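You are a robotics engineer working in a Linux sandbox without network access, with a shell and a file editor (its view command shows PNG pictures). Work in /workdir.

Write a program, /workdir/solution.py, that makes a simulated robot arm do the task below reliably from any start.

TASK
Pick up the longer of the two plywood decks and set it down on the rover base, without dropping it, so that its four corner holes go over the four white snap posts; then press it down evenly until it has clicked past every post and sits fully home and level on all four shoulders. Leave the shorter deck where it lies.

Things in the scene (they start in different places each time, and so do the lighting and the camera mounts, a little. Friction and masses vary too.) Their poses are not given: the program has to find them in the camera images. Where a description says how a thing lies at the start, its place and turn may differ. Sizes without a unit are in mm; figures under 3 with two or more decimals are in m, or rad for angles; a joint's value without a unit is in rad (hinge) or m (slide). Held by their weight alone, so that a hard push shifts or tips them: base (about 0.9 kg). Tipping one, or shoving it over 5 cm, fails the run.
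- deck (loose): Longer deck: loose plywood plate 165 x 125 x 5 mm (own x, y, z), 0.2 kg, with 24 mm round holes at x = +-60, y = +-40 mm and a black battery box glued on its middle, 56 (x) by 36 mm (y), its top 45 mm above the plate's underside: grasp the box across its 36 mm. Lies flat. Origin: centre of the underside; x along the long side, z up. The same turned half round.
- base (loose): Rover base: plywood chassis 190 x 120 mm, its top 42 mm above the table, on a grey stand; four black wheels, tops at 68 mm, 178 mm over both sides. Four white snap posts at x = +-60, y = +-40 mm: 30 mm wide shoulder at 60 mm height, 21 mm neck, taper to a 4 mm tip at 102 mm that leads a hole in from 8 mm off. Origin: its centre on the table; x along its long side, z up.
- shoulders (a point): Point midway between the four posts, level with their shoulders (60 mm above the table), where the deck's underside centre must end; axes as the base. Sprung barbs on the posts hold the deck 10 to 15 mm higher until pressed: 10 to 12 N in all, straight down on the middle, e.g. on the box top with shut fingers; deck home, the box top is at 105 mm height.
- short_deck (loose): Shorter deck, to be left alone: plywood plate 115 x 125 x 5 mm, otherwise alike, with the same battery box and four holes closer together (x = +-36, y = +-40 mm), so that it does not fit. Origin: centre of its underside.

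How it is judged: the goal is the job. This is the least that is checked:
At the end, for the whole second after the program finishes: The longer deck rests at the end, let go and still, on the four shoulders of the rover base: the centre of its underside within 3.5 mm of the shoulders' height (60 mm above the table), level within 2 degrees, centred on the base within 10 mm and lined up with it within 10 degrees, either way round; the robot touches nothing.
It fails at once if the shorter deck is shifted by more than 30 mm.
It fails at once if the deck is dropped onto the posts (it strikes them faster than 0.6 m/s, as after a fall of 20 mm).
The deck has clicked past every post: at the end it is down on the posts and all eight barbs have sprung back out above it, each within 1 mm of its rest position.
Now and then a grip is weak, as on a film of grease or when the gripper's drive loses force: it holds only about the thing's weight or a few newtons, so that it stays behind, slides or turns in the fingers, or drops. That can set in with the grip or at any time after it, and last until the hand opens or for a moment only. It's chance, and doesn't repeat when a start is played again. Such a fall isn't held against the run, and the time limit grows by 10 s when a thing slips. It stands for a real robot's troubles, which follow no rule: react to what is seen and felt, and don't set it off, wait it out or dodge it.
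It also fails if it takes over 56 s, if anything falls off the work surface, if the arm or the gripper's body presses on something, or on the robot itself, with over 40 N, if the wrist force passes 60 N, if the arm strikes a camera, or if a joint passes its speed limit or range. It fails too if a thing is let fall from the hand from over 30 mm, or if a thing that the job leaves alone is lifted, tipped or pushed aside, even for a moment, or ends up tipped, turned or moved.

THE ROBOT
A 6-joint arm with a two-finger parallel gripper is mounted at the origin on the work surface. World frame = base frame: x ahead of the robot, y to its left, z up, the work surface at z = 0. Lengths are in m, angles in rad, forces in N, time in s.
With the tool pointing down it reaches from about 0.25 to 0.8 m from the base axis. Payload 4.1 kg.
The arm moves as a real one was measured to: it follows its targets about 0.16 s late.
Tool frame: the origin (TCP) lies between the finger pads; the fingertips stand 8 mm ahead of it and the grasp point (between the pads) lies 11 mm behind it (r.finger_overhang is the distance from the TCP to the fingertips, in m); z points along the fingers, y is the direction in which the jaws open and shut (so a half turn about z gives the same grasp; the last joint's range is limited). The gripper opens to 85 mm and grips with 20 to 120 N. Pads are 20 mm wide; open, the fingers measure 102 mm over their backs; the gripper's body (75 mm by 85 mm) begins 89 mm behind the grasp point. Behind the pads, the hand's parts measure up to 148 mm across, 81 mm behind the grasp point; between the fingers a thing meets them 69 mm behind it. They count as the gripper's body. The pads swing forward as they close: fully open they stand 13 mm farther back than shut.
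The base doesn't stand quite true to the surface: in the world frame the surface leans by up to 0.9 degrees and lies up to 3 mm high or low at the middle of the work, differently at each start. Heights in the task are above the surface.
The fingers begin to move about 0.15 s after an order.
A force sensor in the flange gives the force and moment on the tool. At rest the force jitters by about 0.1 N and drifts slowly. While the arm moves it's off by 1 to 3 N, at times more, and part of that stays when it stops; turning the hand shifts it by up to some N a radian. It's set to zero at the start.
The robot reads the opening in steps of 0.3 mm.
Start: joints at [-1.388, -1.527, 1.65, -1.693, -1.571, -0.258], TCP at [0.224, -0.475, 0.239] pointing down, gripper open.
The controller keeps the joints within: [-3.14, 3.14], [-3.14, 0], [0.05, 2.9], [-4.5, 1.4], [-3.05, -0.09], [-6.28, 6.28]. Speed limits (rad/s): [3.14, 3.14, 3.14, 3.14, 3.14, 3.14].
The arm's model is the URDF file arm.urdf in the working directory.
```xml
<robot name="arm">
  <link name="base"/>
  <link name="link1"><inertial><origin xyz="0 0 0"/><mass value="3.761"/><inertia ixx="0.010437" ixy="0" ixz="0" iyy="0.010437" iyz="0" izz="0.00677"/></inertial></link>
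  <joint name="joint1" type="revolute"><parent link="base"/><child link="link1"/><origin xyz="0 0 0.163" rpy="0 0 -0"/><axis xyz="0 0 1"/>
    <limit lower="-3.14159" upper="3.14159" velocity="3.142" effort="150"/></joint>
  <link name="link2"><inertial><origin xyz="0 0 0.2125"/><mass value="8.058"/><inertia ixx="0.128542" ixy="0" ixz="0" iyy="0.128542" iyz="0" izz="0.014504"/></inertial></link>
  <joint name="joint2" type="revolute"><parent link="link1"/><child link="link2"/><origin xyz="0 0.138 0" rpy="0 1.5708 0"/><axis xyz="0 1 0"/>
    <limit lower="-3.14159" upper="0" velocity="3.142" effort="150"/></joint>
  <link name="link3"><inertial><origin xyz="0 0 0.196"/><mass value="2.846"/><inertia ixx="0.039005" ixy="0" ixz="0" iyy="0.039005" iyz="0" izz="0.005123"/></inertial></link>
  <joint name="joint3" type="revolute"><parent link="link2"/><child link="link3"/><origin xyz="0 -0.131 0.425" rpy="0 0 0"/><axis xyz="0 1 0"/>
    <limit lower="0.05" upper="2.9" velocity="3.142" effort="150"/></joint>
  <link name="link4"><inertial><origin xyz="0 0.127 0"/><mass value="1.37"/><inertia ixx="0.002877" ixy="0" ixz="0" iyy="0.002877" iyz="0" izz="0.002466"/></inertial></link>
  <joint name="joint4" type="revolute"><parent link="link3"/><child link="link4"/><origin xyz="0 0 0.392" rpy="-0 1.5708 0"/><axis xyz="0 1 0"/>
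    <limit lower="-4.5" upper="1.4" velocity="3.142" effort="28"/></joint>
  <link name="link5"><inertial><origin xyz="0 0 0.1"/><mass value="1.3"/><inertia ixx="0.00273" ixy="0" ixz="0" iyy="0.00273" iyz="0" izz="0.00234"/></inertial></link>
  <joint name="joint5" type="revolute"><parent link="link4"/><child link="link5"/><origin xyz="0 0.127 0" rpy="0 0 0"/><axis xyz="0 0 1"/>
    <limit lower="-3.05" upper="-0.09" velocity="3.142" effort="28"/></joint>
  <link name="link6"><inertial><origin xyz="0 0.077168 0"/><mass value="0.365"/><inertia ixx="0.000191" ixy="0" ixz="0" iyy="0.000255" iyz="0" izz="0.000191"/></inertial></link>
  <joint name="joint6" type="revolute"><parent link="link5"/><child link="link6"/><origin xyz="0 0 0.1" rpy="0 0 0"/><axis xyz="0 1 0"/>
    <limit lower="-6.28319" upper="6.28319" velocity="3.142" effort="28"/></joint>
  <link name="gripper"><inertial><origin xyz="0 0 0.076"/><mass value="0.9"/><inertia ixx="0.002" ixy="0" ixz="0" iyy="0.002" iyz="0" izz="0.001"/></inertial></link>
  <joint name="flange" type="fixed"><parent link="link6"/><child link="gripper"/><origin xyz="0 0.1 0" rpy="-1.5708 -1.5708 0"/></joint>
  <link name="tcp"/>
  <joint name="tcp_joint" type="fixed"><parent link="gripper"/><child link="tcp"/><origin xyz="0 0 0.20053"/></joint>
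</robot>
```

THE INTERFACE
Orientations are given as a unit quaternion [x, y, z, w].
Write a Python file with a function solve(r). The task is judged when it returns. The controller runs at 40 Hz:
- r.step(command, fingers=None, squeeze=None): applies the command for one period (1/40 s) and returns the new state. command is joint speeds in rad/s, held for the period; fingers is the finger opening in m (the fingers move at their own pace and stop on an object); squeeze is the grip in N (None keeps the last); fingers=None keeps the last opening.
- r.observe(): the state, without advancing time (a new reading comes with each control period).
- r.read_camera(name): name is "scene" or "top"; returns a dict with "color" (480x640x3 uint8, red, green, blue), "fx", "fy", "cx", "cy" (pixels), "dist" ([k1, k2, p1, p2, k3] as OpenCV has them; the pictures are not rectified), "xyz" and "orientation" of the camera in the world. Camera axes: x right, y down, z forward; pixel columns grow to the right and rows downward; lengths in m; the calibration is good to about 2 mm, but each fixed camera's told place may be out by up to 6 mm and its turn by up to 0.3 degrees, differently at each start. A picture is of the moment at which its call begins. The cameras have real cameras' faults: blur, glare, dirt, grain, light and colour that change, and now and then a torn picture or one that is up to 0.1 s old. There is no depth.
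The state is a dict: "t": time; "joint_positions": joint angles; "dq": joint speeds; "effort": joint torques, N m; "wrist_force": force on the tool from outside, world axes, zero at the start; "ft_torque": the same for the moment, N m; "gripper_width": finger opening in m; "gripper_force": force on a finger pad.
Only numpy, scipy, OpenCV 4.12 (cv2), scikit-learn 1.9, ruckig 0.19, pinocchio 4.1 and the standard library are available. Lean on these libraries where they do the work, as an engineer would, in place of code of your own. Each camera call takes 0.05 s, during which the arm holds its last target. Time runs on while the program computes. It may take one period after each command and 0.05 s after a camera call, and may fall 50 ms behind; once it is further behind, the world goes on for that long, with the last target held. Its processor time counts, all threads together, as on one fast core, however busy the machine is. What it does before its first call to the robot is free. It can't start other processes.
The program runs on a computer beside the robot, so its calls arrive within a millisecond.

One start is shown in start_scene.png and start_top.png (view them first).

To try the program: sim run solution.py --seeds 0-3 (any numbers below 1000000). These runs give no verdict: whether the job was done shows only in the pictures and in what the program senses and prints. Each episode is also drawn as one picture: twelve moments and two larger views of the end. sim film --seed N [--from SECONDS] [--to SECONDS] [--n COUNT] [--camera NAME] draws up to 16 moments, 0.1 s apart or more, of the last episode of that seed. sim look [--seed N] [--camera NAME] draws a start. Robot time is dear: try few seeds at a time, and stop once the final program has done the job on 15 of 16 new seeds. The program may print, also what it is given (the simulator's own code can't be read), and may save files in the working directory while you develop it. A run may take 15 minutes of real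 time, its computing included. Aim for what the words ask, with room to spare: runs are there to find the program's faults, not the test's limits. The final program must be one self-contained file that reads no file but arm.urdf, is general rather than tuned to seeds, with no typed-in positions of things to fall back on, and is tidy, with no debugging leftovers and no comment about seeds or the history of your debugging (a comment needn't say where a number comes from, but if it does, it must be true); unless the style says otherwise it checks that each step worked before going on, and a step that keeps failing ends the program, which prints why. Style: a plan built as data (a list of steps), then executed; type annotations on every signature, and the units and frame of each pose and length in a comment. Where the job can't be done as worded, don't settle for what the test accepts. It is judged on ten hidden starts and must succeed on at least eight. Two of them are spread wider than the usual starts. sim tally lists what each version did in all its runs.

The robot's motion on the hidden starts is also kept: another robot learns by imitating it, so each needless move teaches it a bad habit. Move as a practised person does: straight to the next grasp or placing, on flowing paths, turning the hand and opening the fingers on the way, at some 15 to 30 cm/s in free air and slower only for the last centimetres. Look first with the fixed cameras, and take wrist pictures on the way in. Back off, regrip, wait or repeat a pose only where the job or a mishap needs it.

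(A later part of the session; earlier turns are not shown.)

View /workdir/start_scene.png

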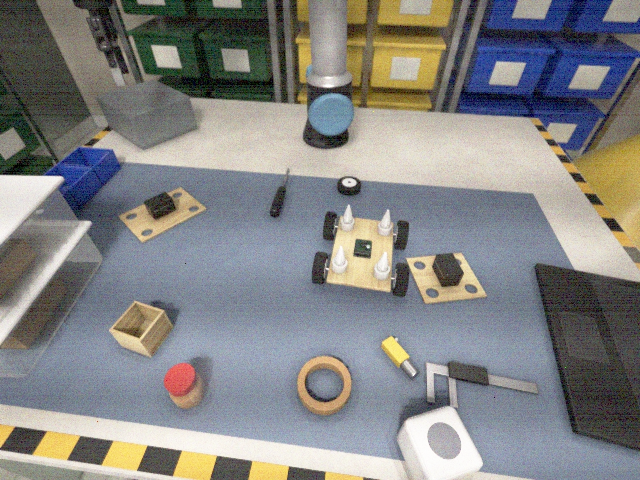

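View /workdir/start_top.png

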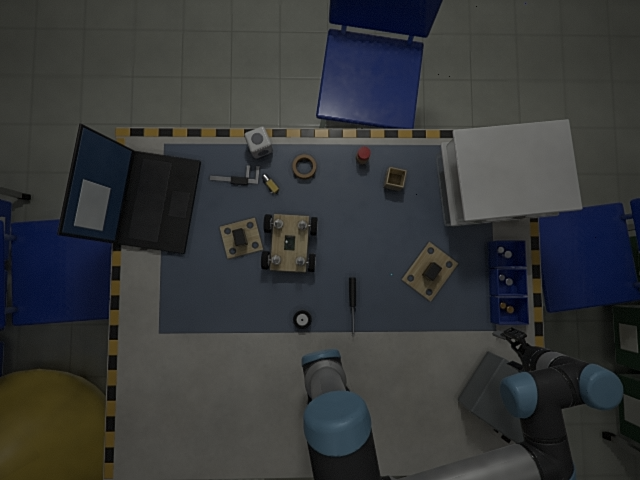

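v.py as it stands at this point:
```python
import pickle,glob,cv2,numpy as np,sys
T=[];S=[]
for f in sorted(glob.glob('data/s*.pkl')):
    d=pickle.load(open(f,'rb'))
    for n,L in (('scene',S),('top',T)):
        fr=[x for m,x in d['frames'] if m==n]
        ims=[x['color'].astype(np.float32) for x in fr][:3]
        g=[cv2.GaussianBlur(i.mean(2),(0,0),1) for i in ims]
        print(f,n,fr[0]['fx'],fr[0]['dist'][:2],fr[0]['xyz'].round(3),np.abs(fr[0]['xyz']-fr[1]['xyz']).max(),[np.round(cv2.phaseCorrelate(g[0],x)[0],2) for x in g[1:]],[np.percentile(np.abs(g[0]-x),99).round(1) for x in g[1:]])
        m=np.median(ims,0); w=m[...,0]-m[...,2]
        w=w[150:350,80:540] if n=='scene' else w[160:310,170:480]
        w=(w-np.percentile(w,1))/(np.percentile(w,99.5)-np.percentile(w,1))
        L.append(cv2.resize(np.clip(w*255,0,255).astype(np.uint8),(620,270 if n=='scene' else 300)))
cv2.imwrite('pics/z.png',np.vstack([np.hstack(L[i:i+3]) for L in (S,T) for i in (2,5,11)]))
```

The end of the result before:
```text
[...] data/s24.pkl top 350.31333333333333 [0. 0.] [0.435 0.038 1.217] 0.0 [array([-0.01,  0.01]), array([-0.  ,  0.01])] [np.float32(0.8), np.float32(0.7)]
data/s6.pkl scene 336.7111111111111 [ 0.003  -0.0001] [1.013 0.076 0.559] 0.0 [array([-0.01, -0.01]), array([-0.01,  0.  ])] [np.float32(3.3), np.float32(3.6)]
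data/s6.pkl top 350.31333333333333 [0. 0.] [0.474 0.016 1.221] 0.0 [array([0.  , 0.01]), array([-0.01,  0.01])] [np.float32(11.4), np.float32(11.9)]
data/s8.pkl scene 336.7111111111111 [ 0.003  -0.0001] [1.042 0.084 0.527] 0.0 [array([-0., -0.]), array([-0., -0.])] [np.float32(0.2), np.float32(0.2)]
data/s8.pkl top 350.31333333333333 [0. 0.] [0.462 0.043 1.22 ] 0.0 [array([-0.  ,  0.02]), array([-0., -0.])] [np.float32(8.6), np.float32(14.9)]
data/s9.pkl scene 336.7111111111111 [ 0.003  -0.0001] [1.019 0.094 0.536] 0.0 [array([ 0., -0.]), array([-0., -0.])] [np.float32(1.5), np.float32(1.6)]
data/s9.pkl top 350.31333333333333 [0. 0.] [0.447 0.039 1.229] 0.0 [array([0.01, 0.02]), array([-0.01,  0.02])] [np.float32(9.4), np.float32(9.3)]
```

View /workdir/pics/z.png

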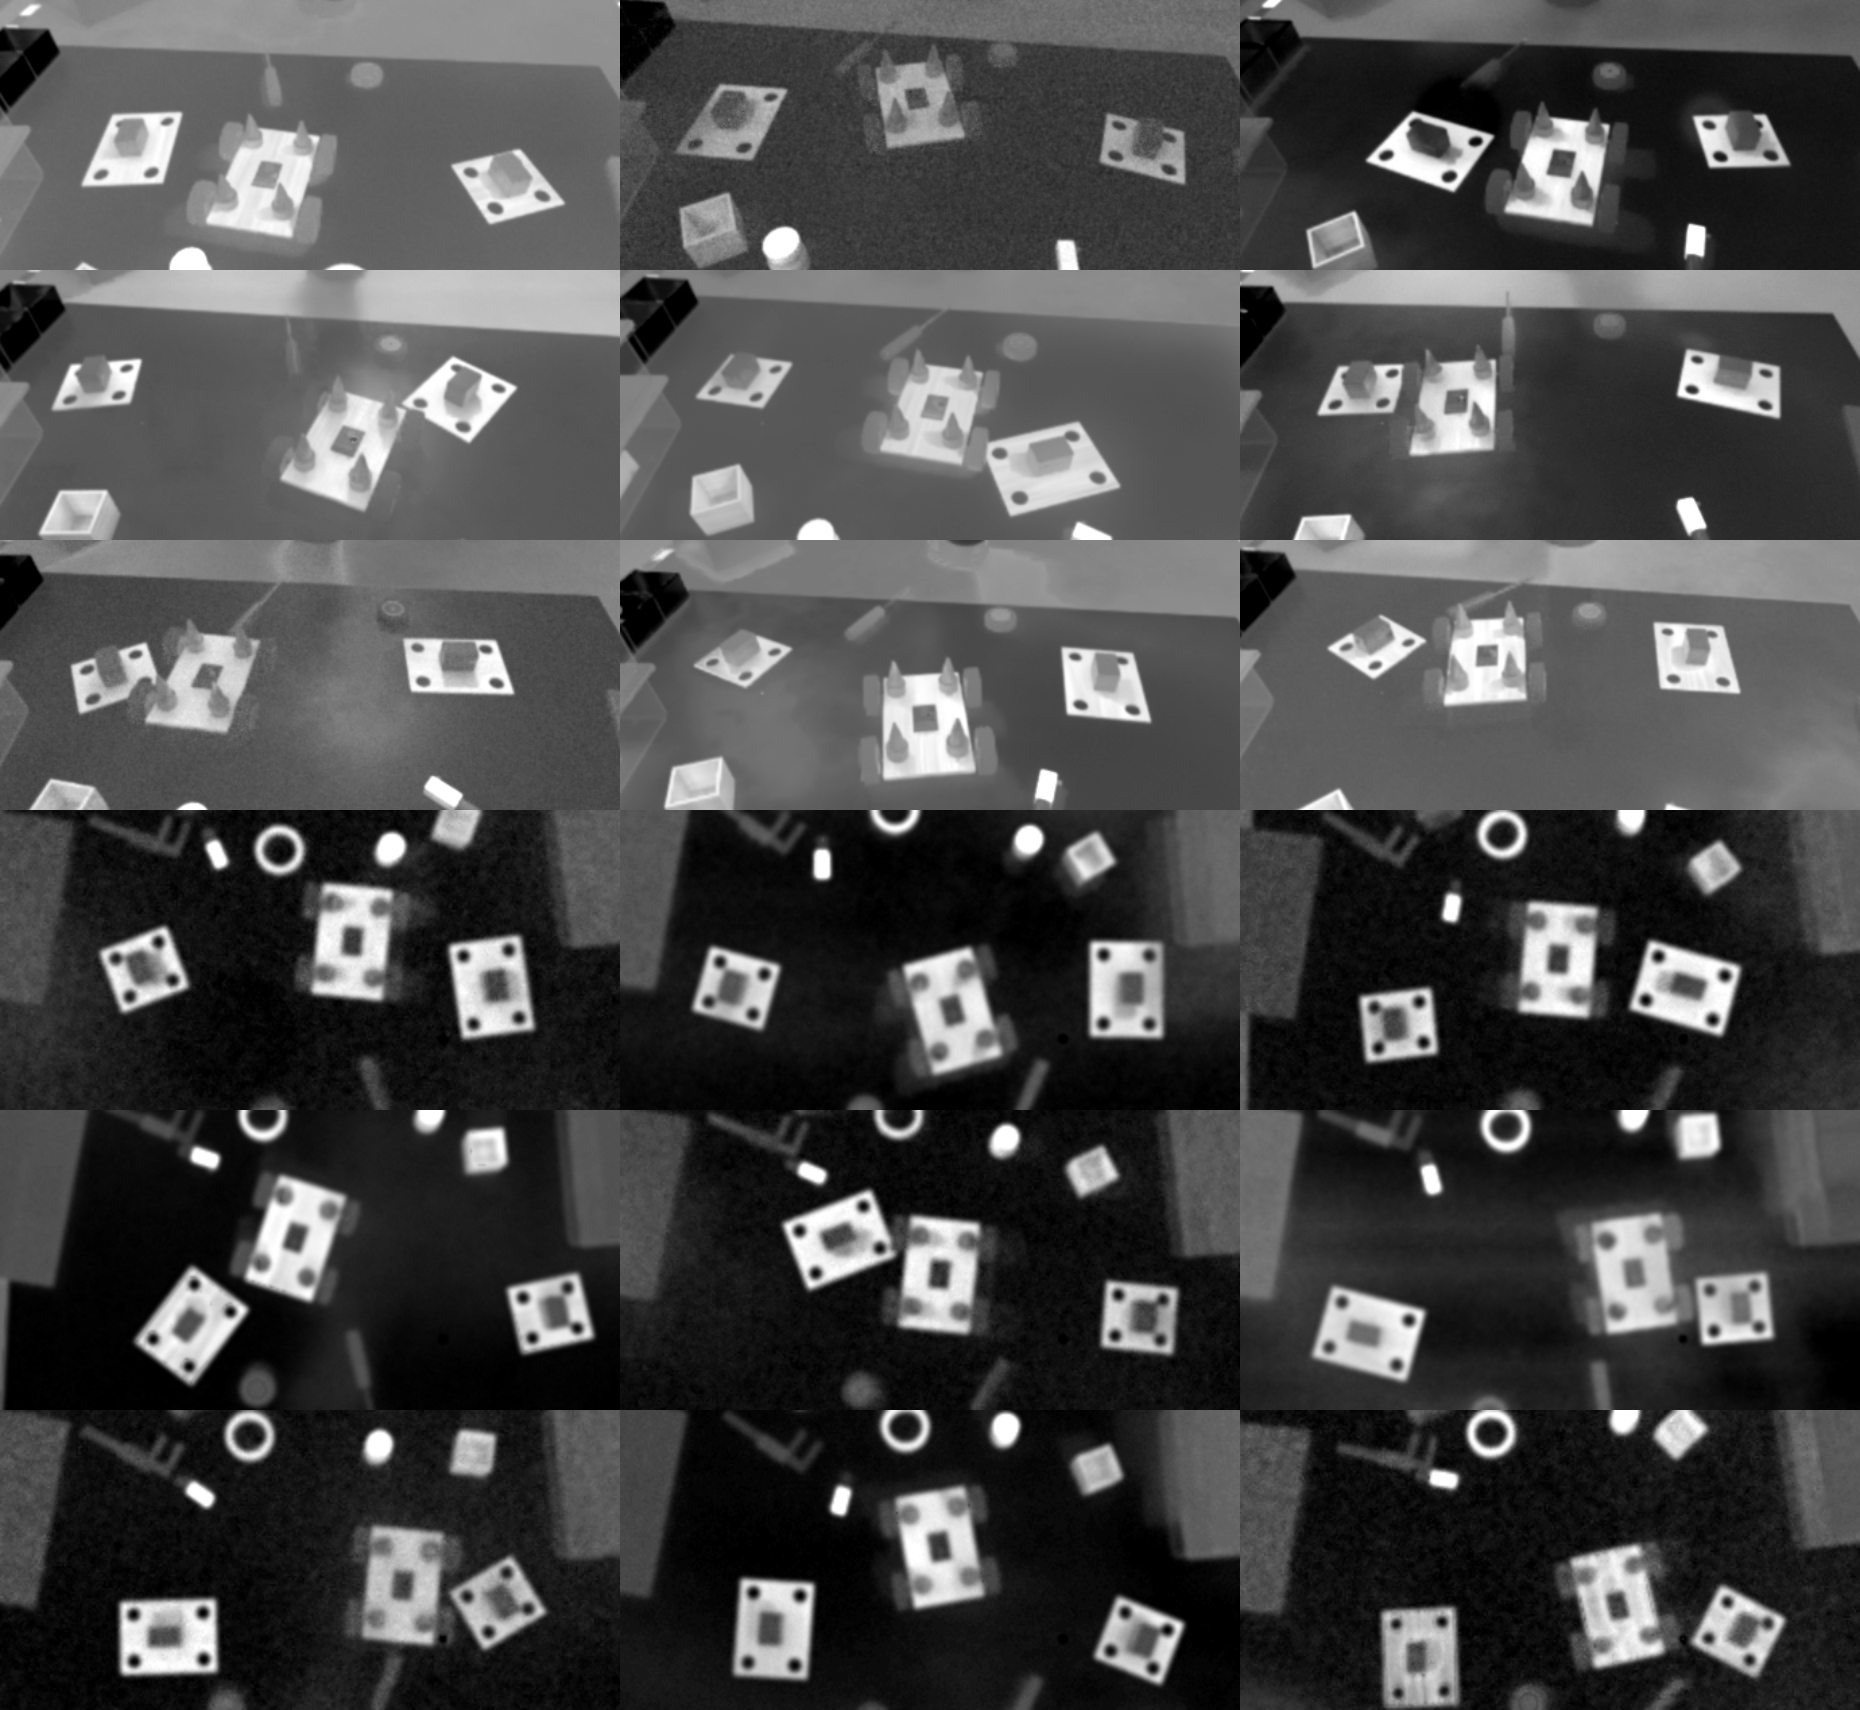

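```bash
cd /workdir; cat > vis.py <<'E'
from __future__ import annotations

from dataclasses import dataclass, field, replace
from typing import Any, Callable, Sequence

import cv2
import numpy as np
import pinocchio as pin
from scipy.optimize import least_squares

cv2.setNumThreads(1)

Array = np.ndarray
Pose = np.ndarray  # 4x4 transform, m; the comment at each use names the frames

# ---------------------------------------------------------------- geometry


def pose_of(xyz: Sequence[float] = (0, 0, 0), turn: Sequence[float] = (0, 0, 0)) -> Pose:
    """Pose from a shift (m) and a rotation vector (rad), both in the parent frame."""
    pose = np.eye(4)
    pose[:3, :3] = pin.exp3(np.asarray(turn, float))
    pose[:3, 3] = xyz
    return pose


def inverse(pose: Pose) -> Pose:
    return np.linalg.inv(pose)


def apply(pose: Pose, points: Array) -> Array:
    """Points (..., 3; m) carried from the pose's own frame into its parent frame."""
    return points @ pose[:3, :3].T + pose[:3, 3]


def grid(xs: Sequence[float], ys: Sequence[float], z: float) -> Array:
    """Points (len(xs), len(ys), 3; m) on a level plane."""
    x, y = np.meshgrid(xs, ys, indexing="ij")
    return np.dstack([x, y, np.full(x.shape, z)])


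def corners(x: float, y: float) -> list[tuple[float, float]]:
    return [(x, y), (-x, y), (-x, -y), (x, -y)]


# ---------------------------------------------------------------- the parts


@dataclass(frozen=True)
class Part:
    """A plywood plate as the cameras see it. Lengths in m, in the part's own frame."""

    name: str
    half: tuple[float, float]  # half length and half width of the plate
    top: float  # height of the plate's upper face
    holes: list[tuple[float, float]]  # centres of its round holes
    blocks: list[tuple[tuple[float, ...], tuple[float, ...]]]  # (centre, half size) of what is on it

    def rim(self) -> tuple[Array, Array]:
        """Points on the upper face's edges, and unit normals that point out of the wood."""
        points, normals = [], []
        for axis in (0, 1):
            span = self.half[1 - axis] - 0.006
            for side in (-1, 1):
                for along in np.linspace(-span, span, int(span / 0.003)):
                    points.append(np.roll([side * self.half[axis], along], axis))
                    normals.append(np.roll([side, 0], axis))
        for centre in self.holes:
            for angle in np.arange(10) * np.pi / 5:
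                ray = np.array([np.cos(angle), np.sin(angle)])
                points.append(centre + HOLE_RADIUS * ray)
                normals.append(-ray)
        count = len(points)
        return np.c_[points, np.full(count, self.top)], np.c_[normals, np.zeros(count)]

    def is_wood(self, points: Array) -> Array:
        """Whether bare wood shows from above at each point (..., 3)."""
        xy = points[..., :2]
        wood = np.all(np.abs(xy) < self.half, axis=-1)
        for centre in self.holes:
            wood &= np.linalg.norm(xy - centre, axis=-1) > HOLE_RADIUS
        for centre, half in self.blocks:
            wood &= np.any(np.abs(xy - centre[:2]) > half[:2], axis=-1)
        return wood


PLY = 0.005
HOLE_RADIUS = 0.012
BOX = ((0, 0, 0.025), (0.028, 0.018, 0.020))
DECK = Part("longer deck", (0.0825, 0.0625), PLY, corners(0.060, 0.040), [BOX])
SHORT_DECK = Part("shorter deck", (0.0575, 0.0625), PLY, corners(0.036, 0.040), [BOX])
BASE = Part("rover base", (0.095, 0.060), 0.042, [],
    [((x, y, 0.051), (0.014, 0.014, 0.009)) for x, y in corners(0.060, 0.040)]
    + [((x, y, 0.078), (0.008, 0.008, 0.018)) for x, y in corners(0.060, 0.040)]
    + [((x, y, 0.036), (0.028, 0.012, 0.030)) for x, y in corners(0.062, 0.077)]
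    + [((0, 0, 0.045), (0.022, 0.016, 0.003))])

# ---------------------------------------------------------------- vision


@dataclass
class View:
    wood: Array
    lens: Array
    pose: Pose
    swell: float = 0.0

    def project(self, points: Array) -> Array:
        seen = (points - self.pose[:3, 3]) @ (self.pose[:3, :3] @ self.lens.T)
        return seen[..., :2] / seen[..., 2:]


def sample(image: Array, pixels: Array) -> Array:
    return cv2.remap(image, pixels.astype(np.float32), None, cv2.INTER_LINEAR, borderMode=cv2.BORDER_REPLICATE)


def make_view(frames: list[dict[str, Any]]) -> View:
    first = frames[0]
    lens = np.array([[first["fx"], 0, first["cx"]], [0, first["fy"], first["cy"]], [0, 0, 1]])
    woods = [f["color"][..., 0].astype(np.float32) - f["color"][..., 2] for f in frames]
    wood = cv2.undistort(np.median(woods, axis=0), lens, np.asarray(first["dist"], float))
    pose = pin.XYZQUATToSE3(np.r_[first["xyz"], first["orientation"]]).homogeneous
    return View(cv2.GaussianBlur(wood, (0, 0), 0.7), lens, pose)


CELL = 0.005
def find_flat(views, part, taken):
    xs, ys = np.arange(0.12, 0.88, CELL), np.arange(-0.58, 0.58, CELL)
    plane = grid(xs, ys, part.top)
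    chart = np.zeros(plane.shape[:2], np.float32)
    for view in views:
        flat = sample(view.wood, view.project(plane))
        low, high = np.percentile(flat, [35, 97])
        chart += np.clip((flat - low) / (high - low), 0, 1.2)
    reach = int((np.hypot(*part.half) + 0.01) / CELL)
    steps = np.arange(-reach, reach + 1) * CELL
    patch = grid(steps, steps, 0)
    free = np.ones(plane.shape[:2], bool)
    for other in taken:
        free &= np.linalg.norm(plane[..., :2] - other[:2], axis=-1) > 0.11
    free = free[reach:-reach, reach:-reach]
    best, place = -1, None
    for yaw in np.radians(np.arange(0, 180, 5)):
        stencil = cv2.GaussianBlur(part.is_wood(apply(pose_of(turn=(0, 0, -yaw)), patch)).astype(np.float32), (0, 0), 0.8)
        score = cv2.matchTemplate(chart, stencil, cv2.TM_CCOEFF_NORMED) * free
        i, j = np.unravel_index(score.argmax(), score.shape)
        if score[i, j] > best:
            best, place = score[i, j], np.array([xs[i + reach], ys[j + reach], yaw])
    return best, place


def hidden(points, eye, blocks):
    """points, eye in block frame"""
    centre, half = np.array(blocks).transpose(1, 0, 2)
    ray = (eye - points)[:, None] + 1e-9
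    middle = (centre - points[:, None]) / ray
    spread = (half + 0.003) / np.abs(ray)
    enter, leave = (middle - spread).max(axis=2), (middle + spread).min(axis=2)
    return np.any((enter < leave) & (leave > 0), axis=1)


@dataclass
class Edges:
    points: Array
    pixels: Array
    normals: Array
    sought: int

    def misfit(self, view, pose):
        return np.sum((view.project(apply(pose, self.points)) - self.pixels) * self.normals, axis=1) + view.swell


RIMS = {}
def find_edges(view, part, pose, solids, reach):
    points, normals = RIMS.setdefault(part.name, None) or RIMS.__setitem__(part.name, part.rim()) or RIMS[part.name]
    points = points.copy()
    eye = apply(inverse(pose), view.pose[:3, 3])
    points[np.sum((eye - points) * normals, axis=1) > 0, 2] -= PLY
    world = apply(pose, points)
    clear = np.ones(len(points), bool)
    for frame, blocks in solids:
        back = inverse(frame)
        clear &= ~hidden(apply(back, world), apply(back, view.pose[:3, 3]), blocks)
    pixels = view.project(world)
    along = view.project(apply(pose, points + 0.001 * np.cross([0, 0, 1], normals))) - pixels
    across = np.c_[-along[:, 1], along[:, 0]] / np.linalg.norm(along, axis=1)[:, None]
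    offsets = np.arange(-reach - 0.5, reach + 0.6, 0.25)
    spots = pixels[:, None] + offsets[:, None] * across[:, None]
    fall = sample(view.wood, spots - 0.75 * across[:, None]) - sample(view.wood, spots + 0.75 * across[:, None])
    fall = cv2.GaussianBlur(fall, (7, 1), 1.5)
    peak = fall.argmax(axis=1)
    strength = fall.max(axis=1)
    good = clear & (peak > 1) & (peak < len(offsets) - 2) & (strength > max(1.0, 0.35 * np.percentile(strength[clear], 75)))
    rows, peak = np.flatnonzero(good), peak[good]
    a, b, c = (fall[rows, peak + k] for k in (-1, 0, 1))
    shift = offsets[peak] + 0.125 * (a - c) / (a - 2 * b + c - 1e-9)
    return Edges(points[good], pixels[good] + shift[:, None] * across[good], across[good], int(clear.sum()))


def fit(parts, scene, start, spread, reaches, extra=()):
    x = np.zeros(len(start))
    for reach in reaches:
        views, poses = scene(start + x * spread)
        solids = [(pose, part.blocks) for part, pose in zip(parts, poses)] + list(extra)
        edges = [[find_edges(v, part, pose, solids, reach) for part, pose in zip(parts, poses)] for v in views]
        def residuals(x):
            views, poses = scene(start + x * spread)
            miss = np.concatenate([e.misfit(v, p) for v, row in zip(views, edges) for e, p in zip(row, poses)])
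            return np.r_[miss / (1 + (miss / (0.25 * reach)) ** 2) ** 0.35 / 0.7, x]
        x = least_squares(residuals, x, x_scale='jac', max_nfev=5, ftol=1e-3).x
    views, poses = scene(start + x * spread)
    match = np.array([[np.sum(np.abs(e.misfit(v, p)) < 0.7) / max(e.sought, 1) for e, p in zip(row, poses)] for v, row in zip(views, edges)])
    return start + x * spread, match, edges


def survey(views):
    parts = [BASE, DECK, SHORT_DECK]
    places = []; scores=[]
    for part in parts:
        s, p = find_flat(views, part, places); places.append(p); scores.append(s)
    def scene(x):
        fixed = [replace(v, pose=v.pose @ pose_of(c[:3], c[3:6]), swell=c[6]) for v, c in zip(views, x[:14].reshape(2, 7))]
        mid = np.mean(places,0)
        table = pose_of((mid[0], mid[1], x[14]), (x[15], x[16], 0)) @ pose_of((-mid[0], -mid[1], 0))
        return fixed, [table @ pose_of((a, b, 0), (0, 0, c)) for a, b, c in x[17:].reshape(-1, 3)]
    start = np.r_[np.zeros(17), np.ravel(places)]
    spread = np.r_[([0.003] * 3 + [0.0025] * 3 + [0.3]) * 2, 0.002, 0.008, 0.008, [0.05, 0.05, 0.5] * 3]
    x, match, edges = fit(parts, scene, start, spread, (6, 3, 2))
    return x, match, edges, scene(x), scores, start
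E
cat > t1.py <<'E'
import pickle,glob,time,os
os.environ['OPENBLAS_NUM_THREADS']='1'
from vis import *
np.set_printoptions(precision=2,suppress=True,linewidth=200)
tiles=[]
for f in sorted(glob.glob('data/s*.pkl')):
    d=pickle.load(open(f,'rb'))
    t=time.process_time()
    fr={n:[x for m,x in d['frames'] if m==n][:3] for n in ('scene','top')}
    views=[make_view(fr[n]) for n in fr]
    x,match,edges,(vs,ps),sc,st=survey(views)
    print(f,'t%.2f'%(time.process_time()-t),np.array(sc),match.ravel(),'rms',np.array([np.median(abs(e.misfit(v,p))) for v,row in zip(vs,edges) for e,p in zip(row,ps)]))
    print('    cam',x[:6]*1e3,x[6].round(2),x[7:13]*1e3,x[13].round(2),'table',x[14:17]*1e3,'move',(x[17:]-st[17:])*1e3)
    if f[6:-4] in('0','2','14'):
      row=[]
      for v,n,er in zip(vs,fr,edges):
        k=5 if n=='scene' else 8
        im=cv2.resize(fr[n][0]['color'][...,::-1],None,fx=k,fy=k,interpolation=cv2.INTER_CUBIC)
        P=lambda p:tuple(((p+.5)*k-.5).round().astype(int))
        for e,p in zip(er,ps):
            for a,b in zip(e.pixels,v.project(apply(p,e.points))): cv2.circle(im,P(a),2,(0,0,255),-1);cv2.circle(im,P(b),1,(0,255,0),-1)
        for x_,y_ in corners(.06,.04): cv2.circle(im,P(v.project(apply(ps[0],np.array([x_,y_,.102])))),3,(255,0,0),-1)
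        c=P(v.project((ps[0][:3,3]*.55+ps[1][:3,3]*.45)+[0,0,.02]))
        row.append(im[c[1]-320:c[1]+320,c[0]-500:c[0]+500])
      tiles.append(np.hstack(row))
cv2.imwrite('pics/z.png',np.vstack(tiles))
E
python t1.py
```

View /workdir/pics/z.png

```text
data/s0.pkl t0.22 [0.93 0.94 0.89] [0.96 0.99 0.98 0.87 1.   1.  ] rms [0.2  0.12 0.25 0.16 0.08 0.11]
    cam [ 0.57  5.22  1.4  -2.83  0.21  1.48] -0.08 [ 0.93  2.56 -2.47 -2.14  0.51 -1.04] 0.29 table [1.05 9.08 4.37] move [ 2.48  0.72 12.07  2.84 -0.66  7.33  2.81  0.84  3.08]
data/s1.pkl t0.21 [0.93 0.93 0.89] [0.93 0.98 1.   0.86 1.   0.99] rms [0.19 0.24 0.15 0.12 0.09 0.11]
    cam [ 2.9  -2.05  0.04  0.29  1.85  0.97] -0.16 [ 2.79 -1.82 -1.95  1.23  1.79 -0.99] 0.28 table [-1.58  0.04  5.41] move [ -2.1    0.75 -37.85  -0.75   0.48 -27.76  -4.06   1.95 -46.08]
data/s13.pkl t0.19 [0.94 0.93 0.94] [1.   0.99 0.99 0.85 1.   1.  ] rms [0.17 0.1  0.08 0.11 0.09 0.13]
    cam [ 0.23  0.89 -3.09 -1.02  0.22  0.25] -0.02 [ 0.49  2.77 -0.61 -2.42  0.51 -0.26] 0.24 table [-0.85  1.49  3.49] move [ -1.57   0.89 -24.47  -5.44  -4.25  36.24  -3.11   0.39   8.67]
data/s14.pkl t0.19 [0.94 0.92 0.93] [0.95 0.99 0.97 0.86 1.   1.  ] rms [0.17 0.11 0.16 0.16 0.09 0.13]
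    cam [ 1.44 -0.64 -0.63  0.32 -0.92 -0.04] -0.09 [ 1.43 -0.18 -1.43 -0.56  0.03  1.24] 0.27 table [-1.06 -0.85 -5.96] move [ 1.23  1.04 35.65 -0.65 -4.64  8.24 -3.05  0.71 14.74]
data/s16.pkl t0.20 [0.94 0.93 0.91] [0.98 1.   1.   0.84 1.   1.  ] rms [0.1  0.06 0.15 0.13 0.09 0.11]
    cam [-2.43 -2.3  -1.52  0.81 -1.31 -0.19] -0.16 [-2.44 -0.38 -1.01  0.42 -2.24  0.26] 0.29 table [-1.71 -3.05  3.82] move [ -3.93  -0.69 -19.94  -5.34  -2.04  42.78  -4.26   3.25  15.23]
data/s18.pkl t0.19 [0.92 0.93 0.91] [0.98 0.97 0.97 0.94 1.   1.  ] rms [0.14 0.18 0.14 0.2  0.15 0.13]
    cam [-0.11 -0.19 -0.96  0.9  -0.71 -0.83] -0.22 [-0.11  0.37 -3.07 -0.18  0.44  1.02] 0.43 table [-1.71  2.72 -7.3 ] move [  0.11   1.83 -31.97  -3.79   2.77 -10.66  -2.53  -3.96  61.43]
data/s2.pkl t0.19 [0.85 0.91 0.89] [1.   1.   0.99 0.83 1.   1.  ] rms [0.18 0.11 0.16 0.15 0.09 0.11]
    cam [-0.66 -0.7  -4.96  0.3  -2.04  0.75] -0.01 [-0.29  3.02  0.47 -2.87 -0.34  0.68] 0.28 table [-1.46 14.46 -1.95] move [ -6.75   3.03  -6.12  -4.61  -2.1  -44.53  -8.65  -7.46  -2.32]
data/s20.pkl t0.19 [0.89 0.94 0.9 ] [1.   0.98 1.   1.   1.   1.  ] rms [0.11 0.25 0.13 0.1  0.07 0.12]
    cam [-0.6   0.11 -0.18  0.44 -0.96 -2.15] -0.11 [-0.59  0.22 -0.08 -0.47 -0.28  1.98] 0.35 table [-0.05 -8.9  -8.1 ] move [  2.09  -1.62 -39.18  -5.09   0.18  -3.24   1.51  -0.89  -2.99]
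data/s21.pkl t0.18 [0.94 0.93 0.89] [1.   0.99 1.   0.9  1.   1.  ] rms [0.09 0.13 0.09 0.14 0.07 0.09]
    cam [ 2.01  2.81 -0.13 -2.75  1.12 -0.03] -0.11 [ 2.11  1.99 -0.94 -1.8   1.55 -0.11] 0.32 table [ 0.44 -2.46 12.29] move [  0.82  -1.14 -26.87  -1.02   1.24  17.75   1.47   3.32  -9.58]
data/s23.pkl t0.19 [0.94 0.89 0.92] [1.   0.97 0.99 0.93 1.   1.  ] rms [0.09 0.11 0.13 0.12 0.09 0.11]
    cam [-2.57  1.12 -0.68 -1.28  0.02 -0.23] -0.16 [-2.34  1.46 -2.08 -1.55 -1.16 -0.82] 0.3 table [-0.69 -3.89  1.56] move [ -1.52   1.31 -12.92   1.5   -1.3  -37.06  -2.3    0.58 -24.53]
data/s24.pkl t0.19 [0.91 0.92 0.91] [1.   0.98 0.99 0.86 1.   1.  ] rms [0.22 0.06 0.14 0.09 0.09 0.1 ]
    cam [ 1.43 -0.97 -0.89  0.7   0.94  0.48] -0.13 [ 1.38 -0.43 -3.19  0.32  1.81 -0.57] 0.26 table [-2.02  8.35 -2.04] move [ -3.46  -0.72   7.22  -4.61  -5.08   6.93  -4.     2.18 -32.1 ]
data/s6.pkl t0.19 [0.88 0.94 0.91] [1.   1.   0.99 0.98 1.   1.  ] rms [0.15 0.13 0.22 0.17 0.09 0.1 ]
    cam [-0.66  0.48  1.98 -0.88 -0.39  0.57] -0.12 [-0.72 -1.11 -1.72  0.67 -0.61 -0.33] 0.3 table [-0.01  4.31  4.73] move [-0.48 -0.33  4.62  1.6   0.05 41.53 -1.41 -1.48 19.03]
data/s8.pkl t0.19 [0.94 0.94 0.9 ] [0.98 0.98 0.95 0.9  1.   1.  ] rms [0.18 0.21 0.11 0.14 0.09 0.11]
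    cam [-1.34 -2.11 -0.72  0.38  0.77 -1.11] -0.08 [-1.34 -0.82 -1.34  0.56  0.64 -0.42] 0.27 table [-1.53 -1.95  4.4 ] move [  1.27   1.42  27.27  -4.68   2.57 -39.62   0.22  -3.98 -11.61]
data/s9.pkl t0.18 [0.93 0.93 0.9 ] [1.   0.96 0.96 0.94 0.98 1.  ] rms [0.2  0.13 0.11 0.22 0.2  0.13]
    cam [-0.59  1.58 -2.79 -1.44 -0.33 -0.88] 0.0 [-0.18  3.1  -0.32 -2.67  1.08  0.52] 0.53 table [-0.38  4.64  4.96] move [-3.85  0.33 21.08 -3.33 -3.14 22.93 -3.02 -0.28  8.92]
```

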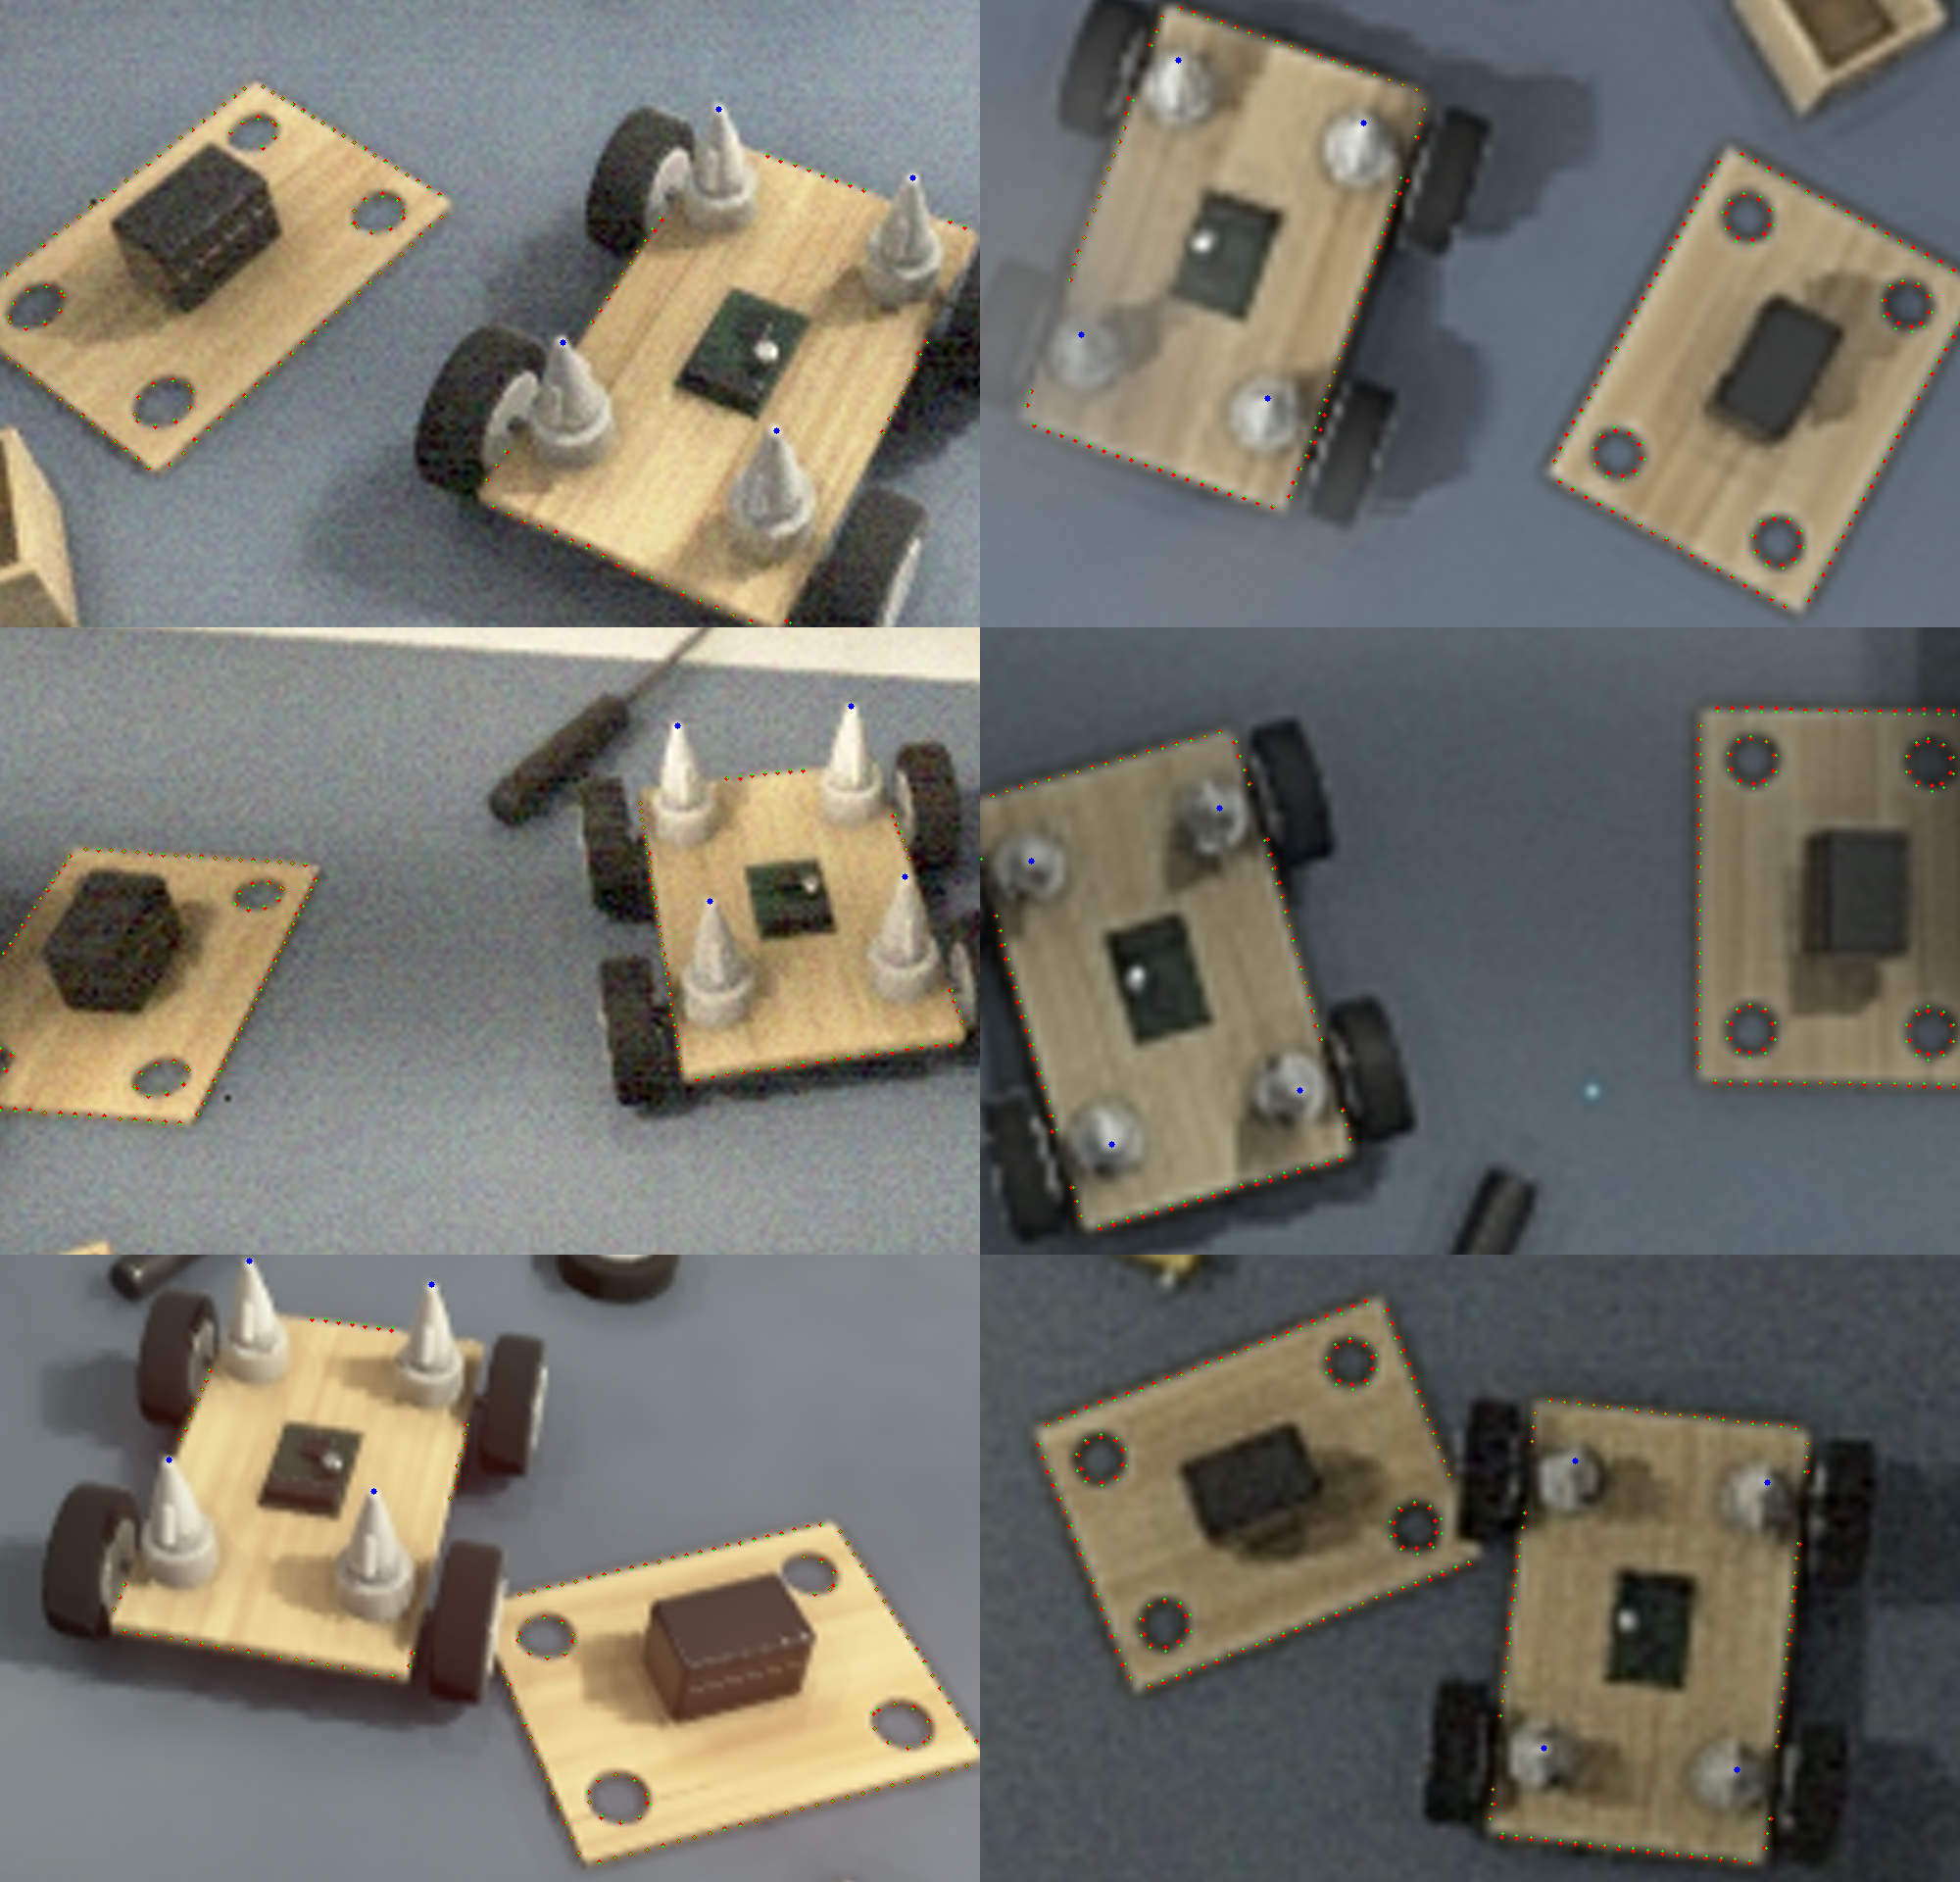

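```bash
cd /workdir; cat > t2.py <<'E'
import pickle,glob,time,os
from vis import *
np.set_printoptions(precision=1,suppress=True,linewidth=200)
acc=[]
for f in sorted(glob.glob('data/s*.pkl')):
    d=pickle.load(open(f,'rb'))
    fr={n:[x for m,x in d['frames'] if m==n][:3] for n in ('scene','top')}
    x,match,edges,(vs,ps),sc,st=survey([make_view(fr[n]) for n in fr])
    out=[]
    for part,p in ((DECK,ps[1]),(SHORT_DECK,ps[2])):
        pts=np.array([(a,b,0) for a in np.linspace(-1,1,60)*part.half[0] for b in np.linspace(-1,1,60)*part.half[1]])
        q=np.abs(apply(inverse(ps[0])@p,pts)[:,:2])
        g=np.linalg.norm(np.maximum(np.abs(q-[.065,.076])-[.0325,.013],0),axis=1)
        out.append((round(g.min()*1e3,1),q[g.argmin()]*1e3))
    print(f,x[17:].reshape(3,3)*[1e3,1e3,57.3] .__class__([1e3,1e3,57.3]) if 0 else (x[17:].reshape(3,3)*[1e3,1e3,57.3]).ravel(),out)
    g=fr['top'][0]['color'].astype(np.float32).mean(2)
    im=sample(g,vs[1].project(apply(ps[0],grid(np.arange(-.13,.13,.00025),np.arange(-.13,.13,.00025),.036))))
    acc.append(im/im.mean())
m=np.clip(np.mean(acc,0)*120,0,255).astype(np.uint8); m=cv2.cvtColor(m,cv2.COLOR_GRAY2BGR)
for a,b in corners(65,76): cv2.rectangle(m,(int((b-13+130)*4),int((a-32.5+130)*4)),(int((b+13+130)*4),int((a+32.5+130)*4)),(0,0,255))
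cv2.imwrite('pics/z.png',m)
E
python t2.py
```

View /workdir/pics/z.png

```text
data/s0.pkl [ 647.5   45.7  160.7  597.8 -190.7  150.4  567.8  310.8  150.2] [(np.float64(74.3), array([ 38.7, 163.3])), (np.float64(66.1), array([117.7, 151.9]))]
data/s1.pkl [ 497.9  130.7   17.8  539.3 -259.5   38.4  435.9  331.9   12.4] [(np.float64(207.8), array([ 24.9, 296.7])), (np.float64(53.8), array([ 53.9, 142.8]))]
data/s13.pkl [ 603.4  -39.1  173.6  524.6 -284.3    7.1  561.9  325.4   20.5] [(np.float64(85.3), array([ 14.6, 172.4])), (np.float64(187.0), array([104.9, 275.9]))]
data/s14.pkl [ 471.2  -14.    17.   514.3 -319.6    0.5  502.   360.7  165.9] [(np.float64(133.0), array([109.6, 221.5])), (np.float64(186.4), array([156., 266.]))]
data/s16.pkl [ 591.1   29.3  173.9  539.7 -192.    72.5  485.7  313.3    5.9] [(np.float64(43.4), array([ 72.4, 132.4])), (np.float64(123.4), array([123.1, 209.7]))]
data/s18.pkl [ 595.1   71.8  163.2  441.2  252.8  144.4  477.5 -374.    13.5] [(np.float64(27.0), array([123.3,  97.1])), (np.float64(288.8), array([ 34.5, 377.8]))]
data/s2.pkl [ 553.3    8.   174.7  615.4  182.9  112.5  486.3 -347.5  174.9] [(np.float64(0.0), array([49.4, 88.6])), (np.float64(208.6), array([ 23.8, 297.5]))]
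data/s20.pkl [ 542.1 -131.6    7.8  439.9  325.2   74.8  481.5 -315.9    4.8] [(np.float64(277.7), array([ 14.2, 366.1])), (np.float64(22.2), array([ 98.3, 111.1]))]
data/s21.pkl [ 615.8  -41.1  163.5  489.   281.2   41.   521.5 -301.7   -0.5] [(np.float64(134.4), array([204.9, 169.8])), (np.float64(112.2), array([ 21.8, 200.7]))]
data/s23.pkl [ 628.5    1.3  164.3  456.5 -406.3  157.9  542.7  360.6    3.6] [(np.float64(280.6), array([130. , 367.7])), (np.float64(185.2), array([158.4, 263.9]))]
data/s24.pkl [ 611.5  -50.7    0.4  440.4 -220.1   55.4  471.   297.2    3.2] [(np.float64(25.3), array([112. , 109.7])), (np.float64(199.0), array([106.8, 287.8]))]
data/s6.pkl [ 544.5 -135.3  175.3  451.6  265.1   92.4  518.6 -306.5   31.1] [(np.float64(221.0), array([124.9, 308.3])), (np.float64(17.5), array([ 22.2, 103.2]))]
data/s8.pkl [ 601.3    1.4   11.6  455.3  282.6   -2.3  450.2 -354.   159.3] [(np.float64(135.7), array([ 21.5, 224.3])), (np.float64(196.1), array([201.6, 255.2]))]
data/s9.pkl [ 501.2  -84.7   11.2  421.7  256.9    1.3  452.  -300.3  150.5] [(np.float64(185.7), array([ 59. , 274.7])), (np.float64(28.1), array([ 93. , 117.1]))]
```

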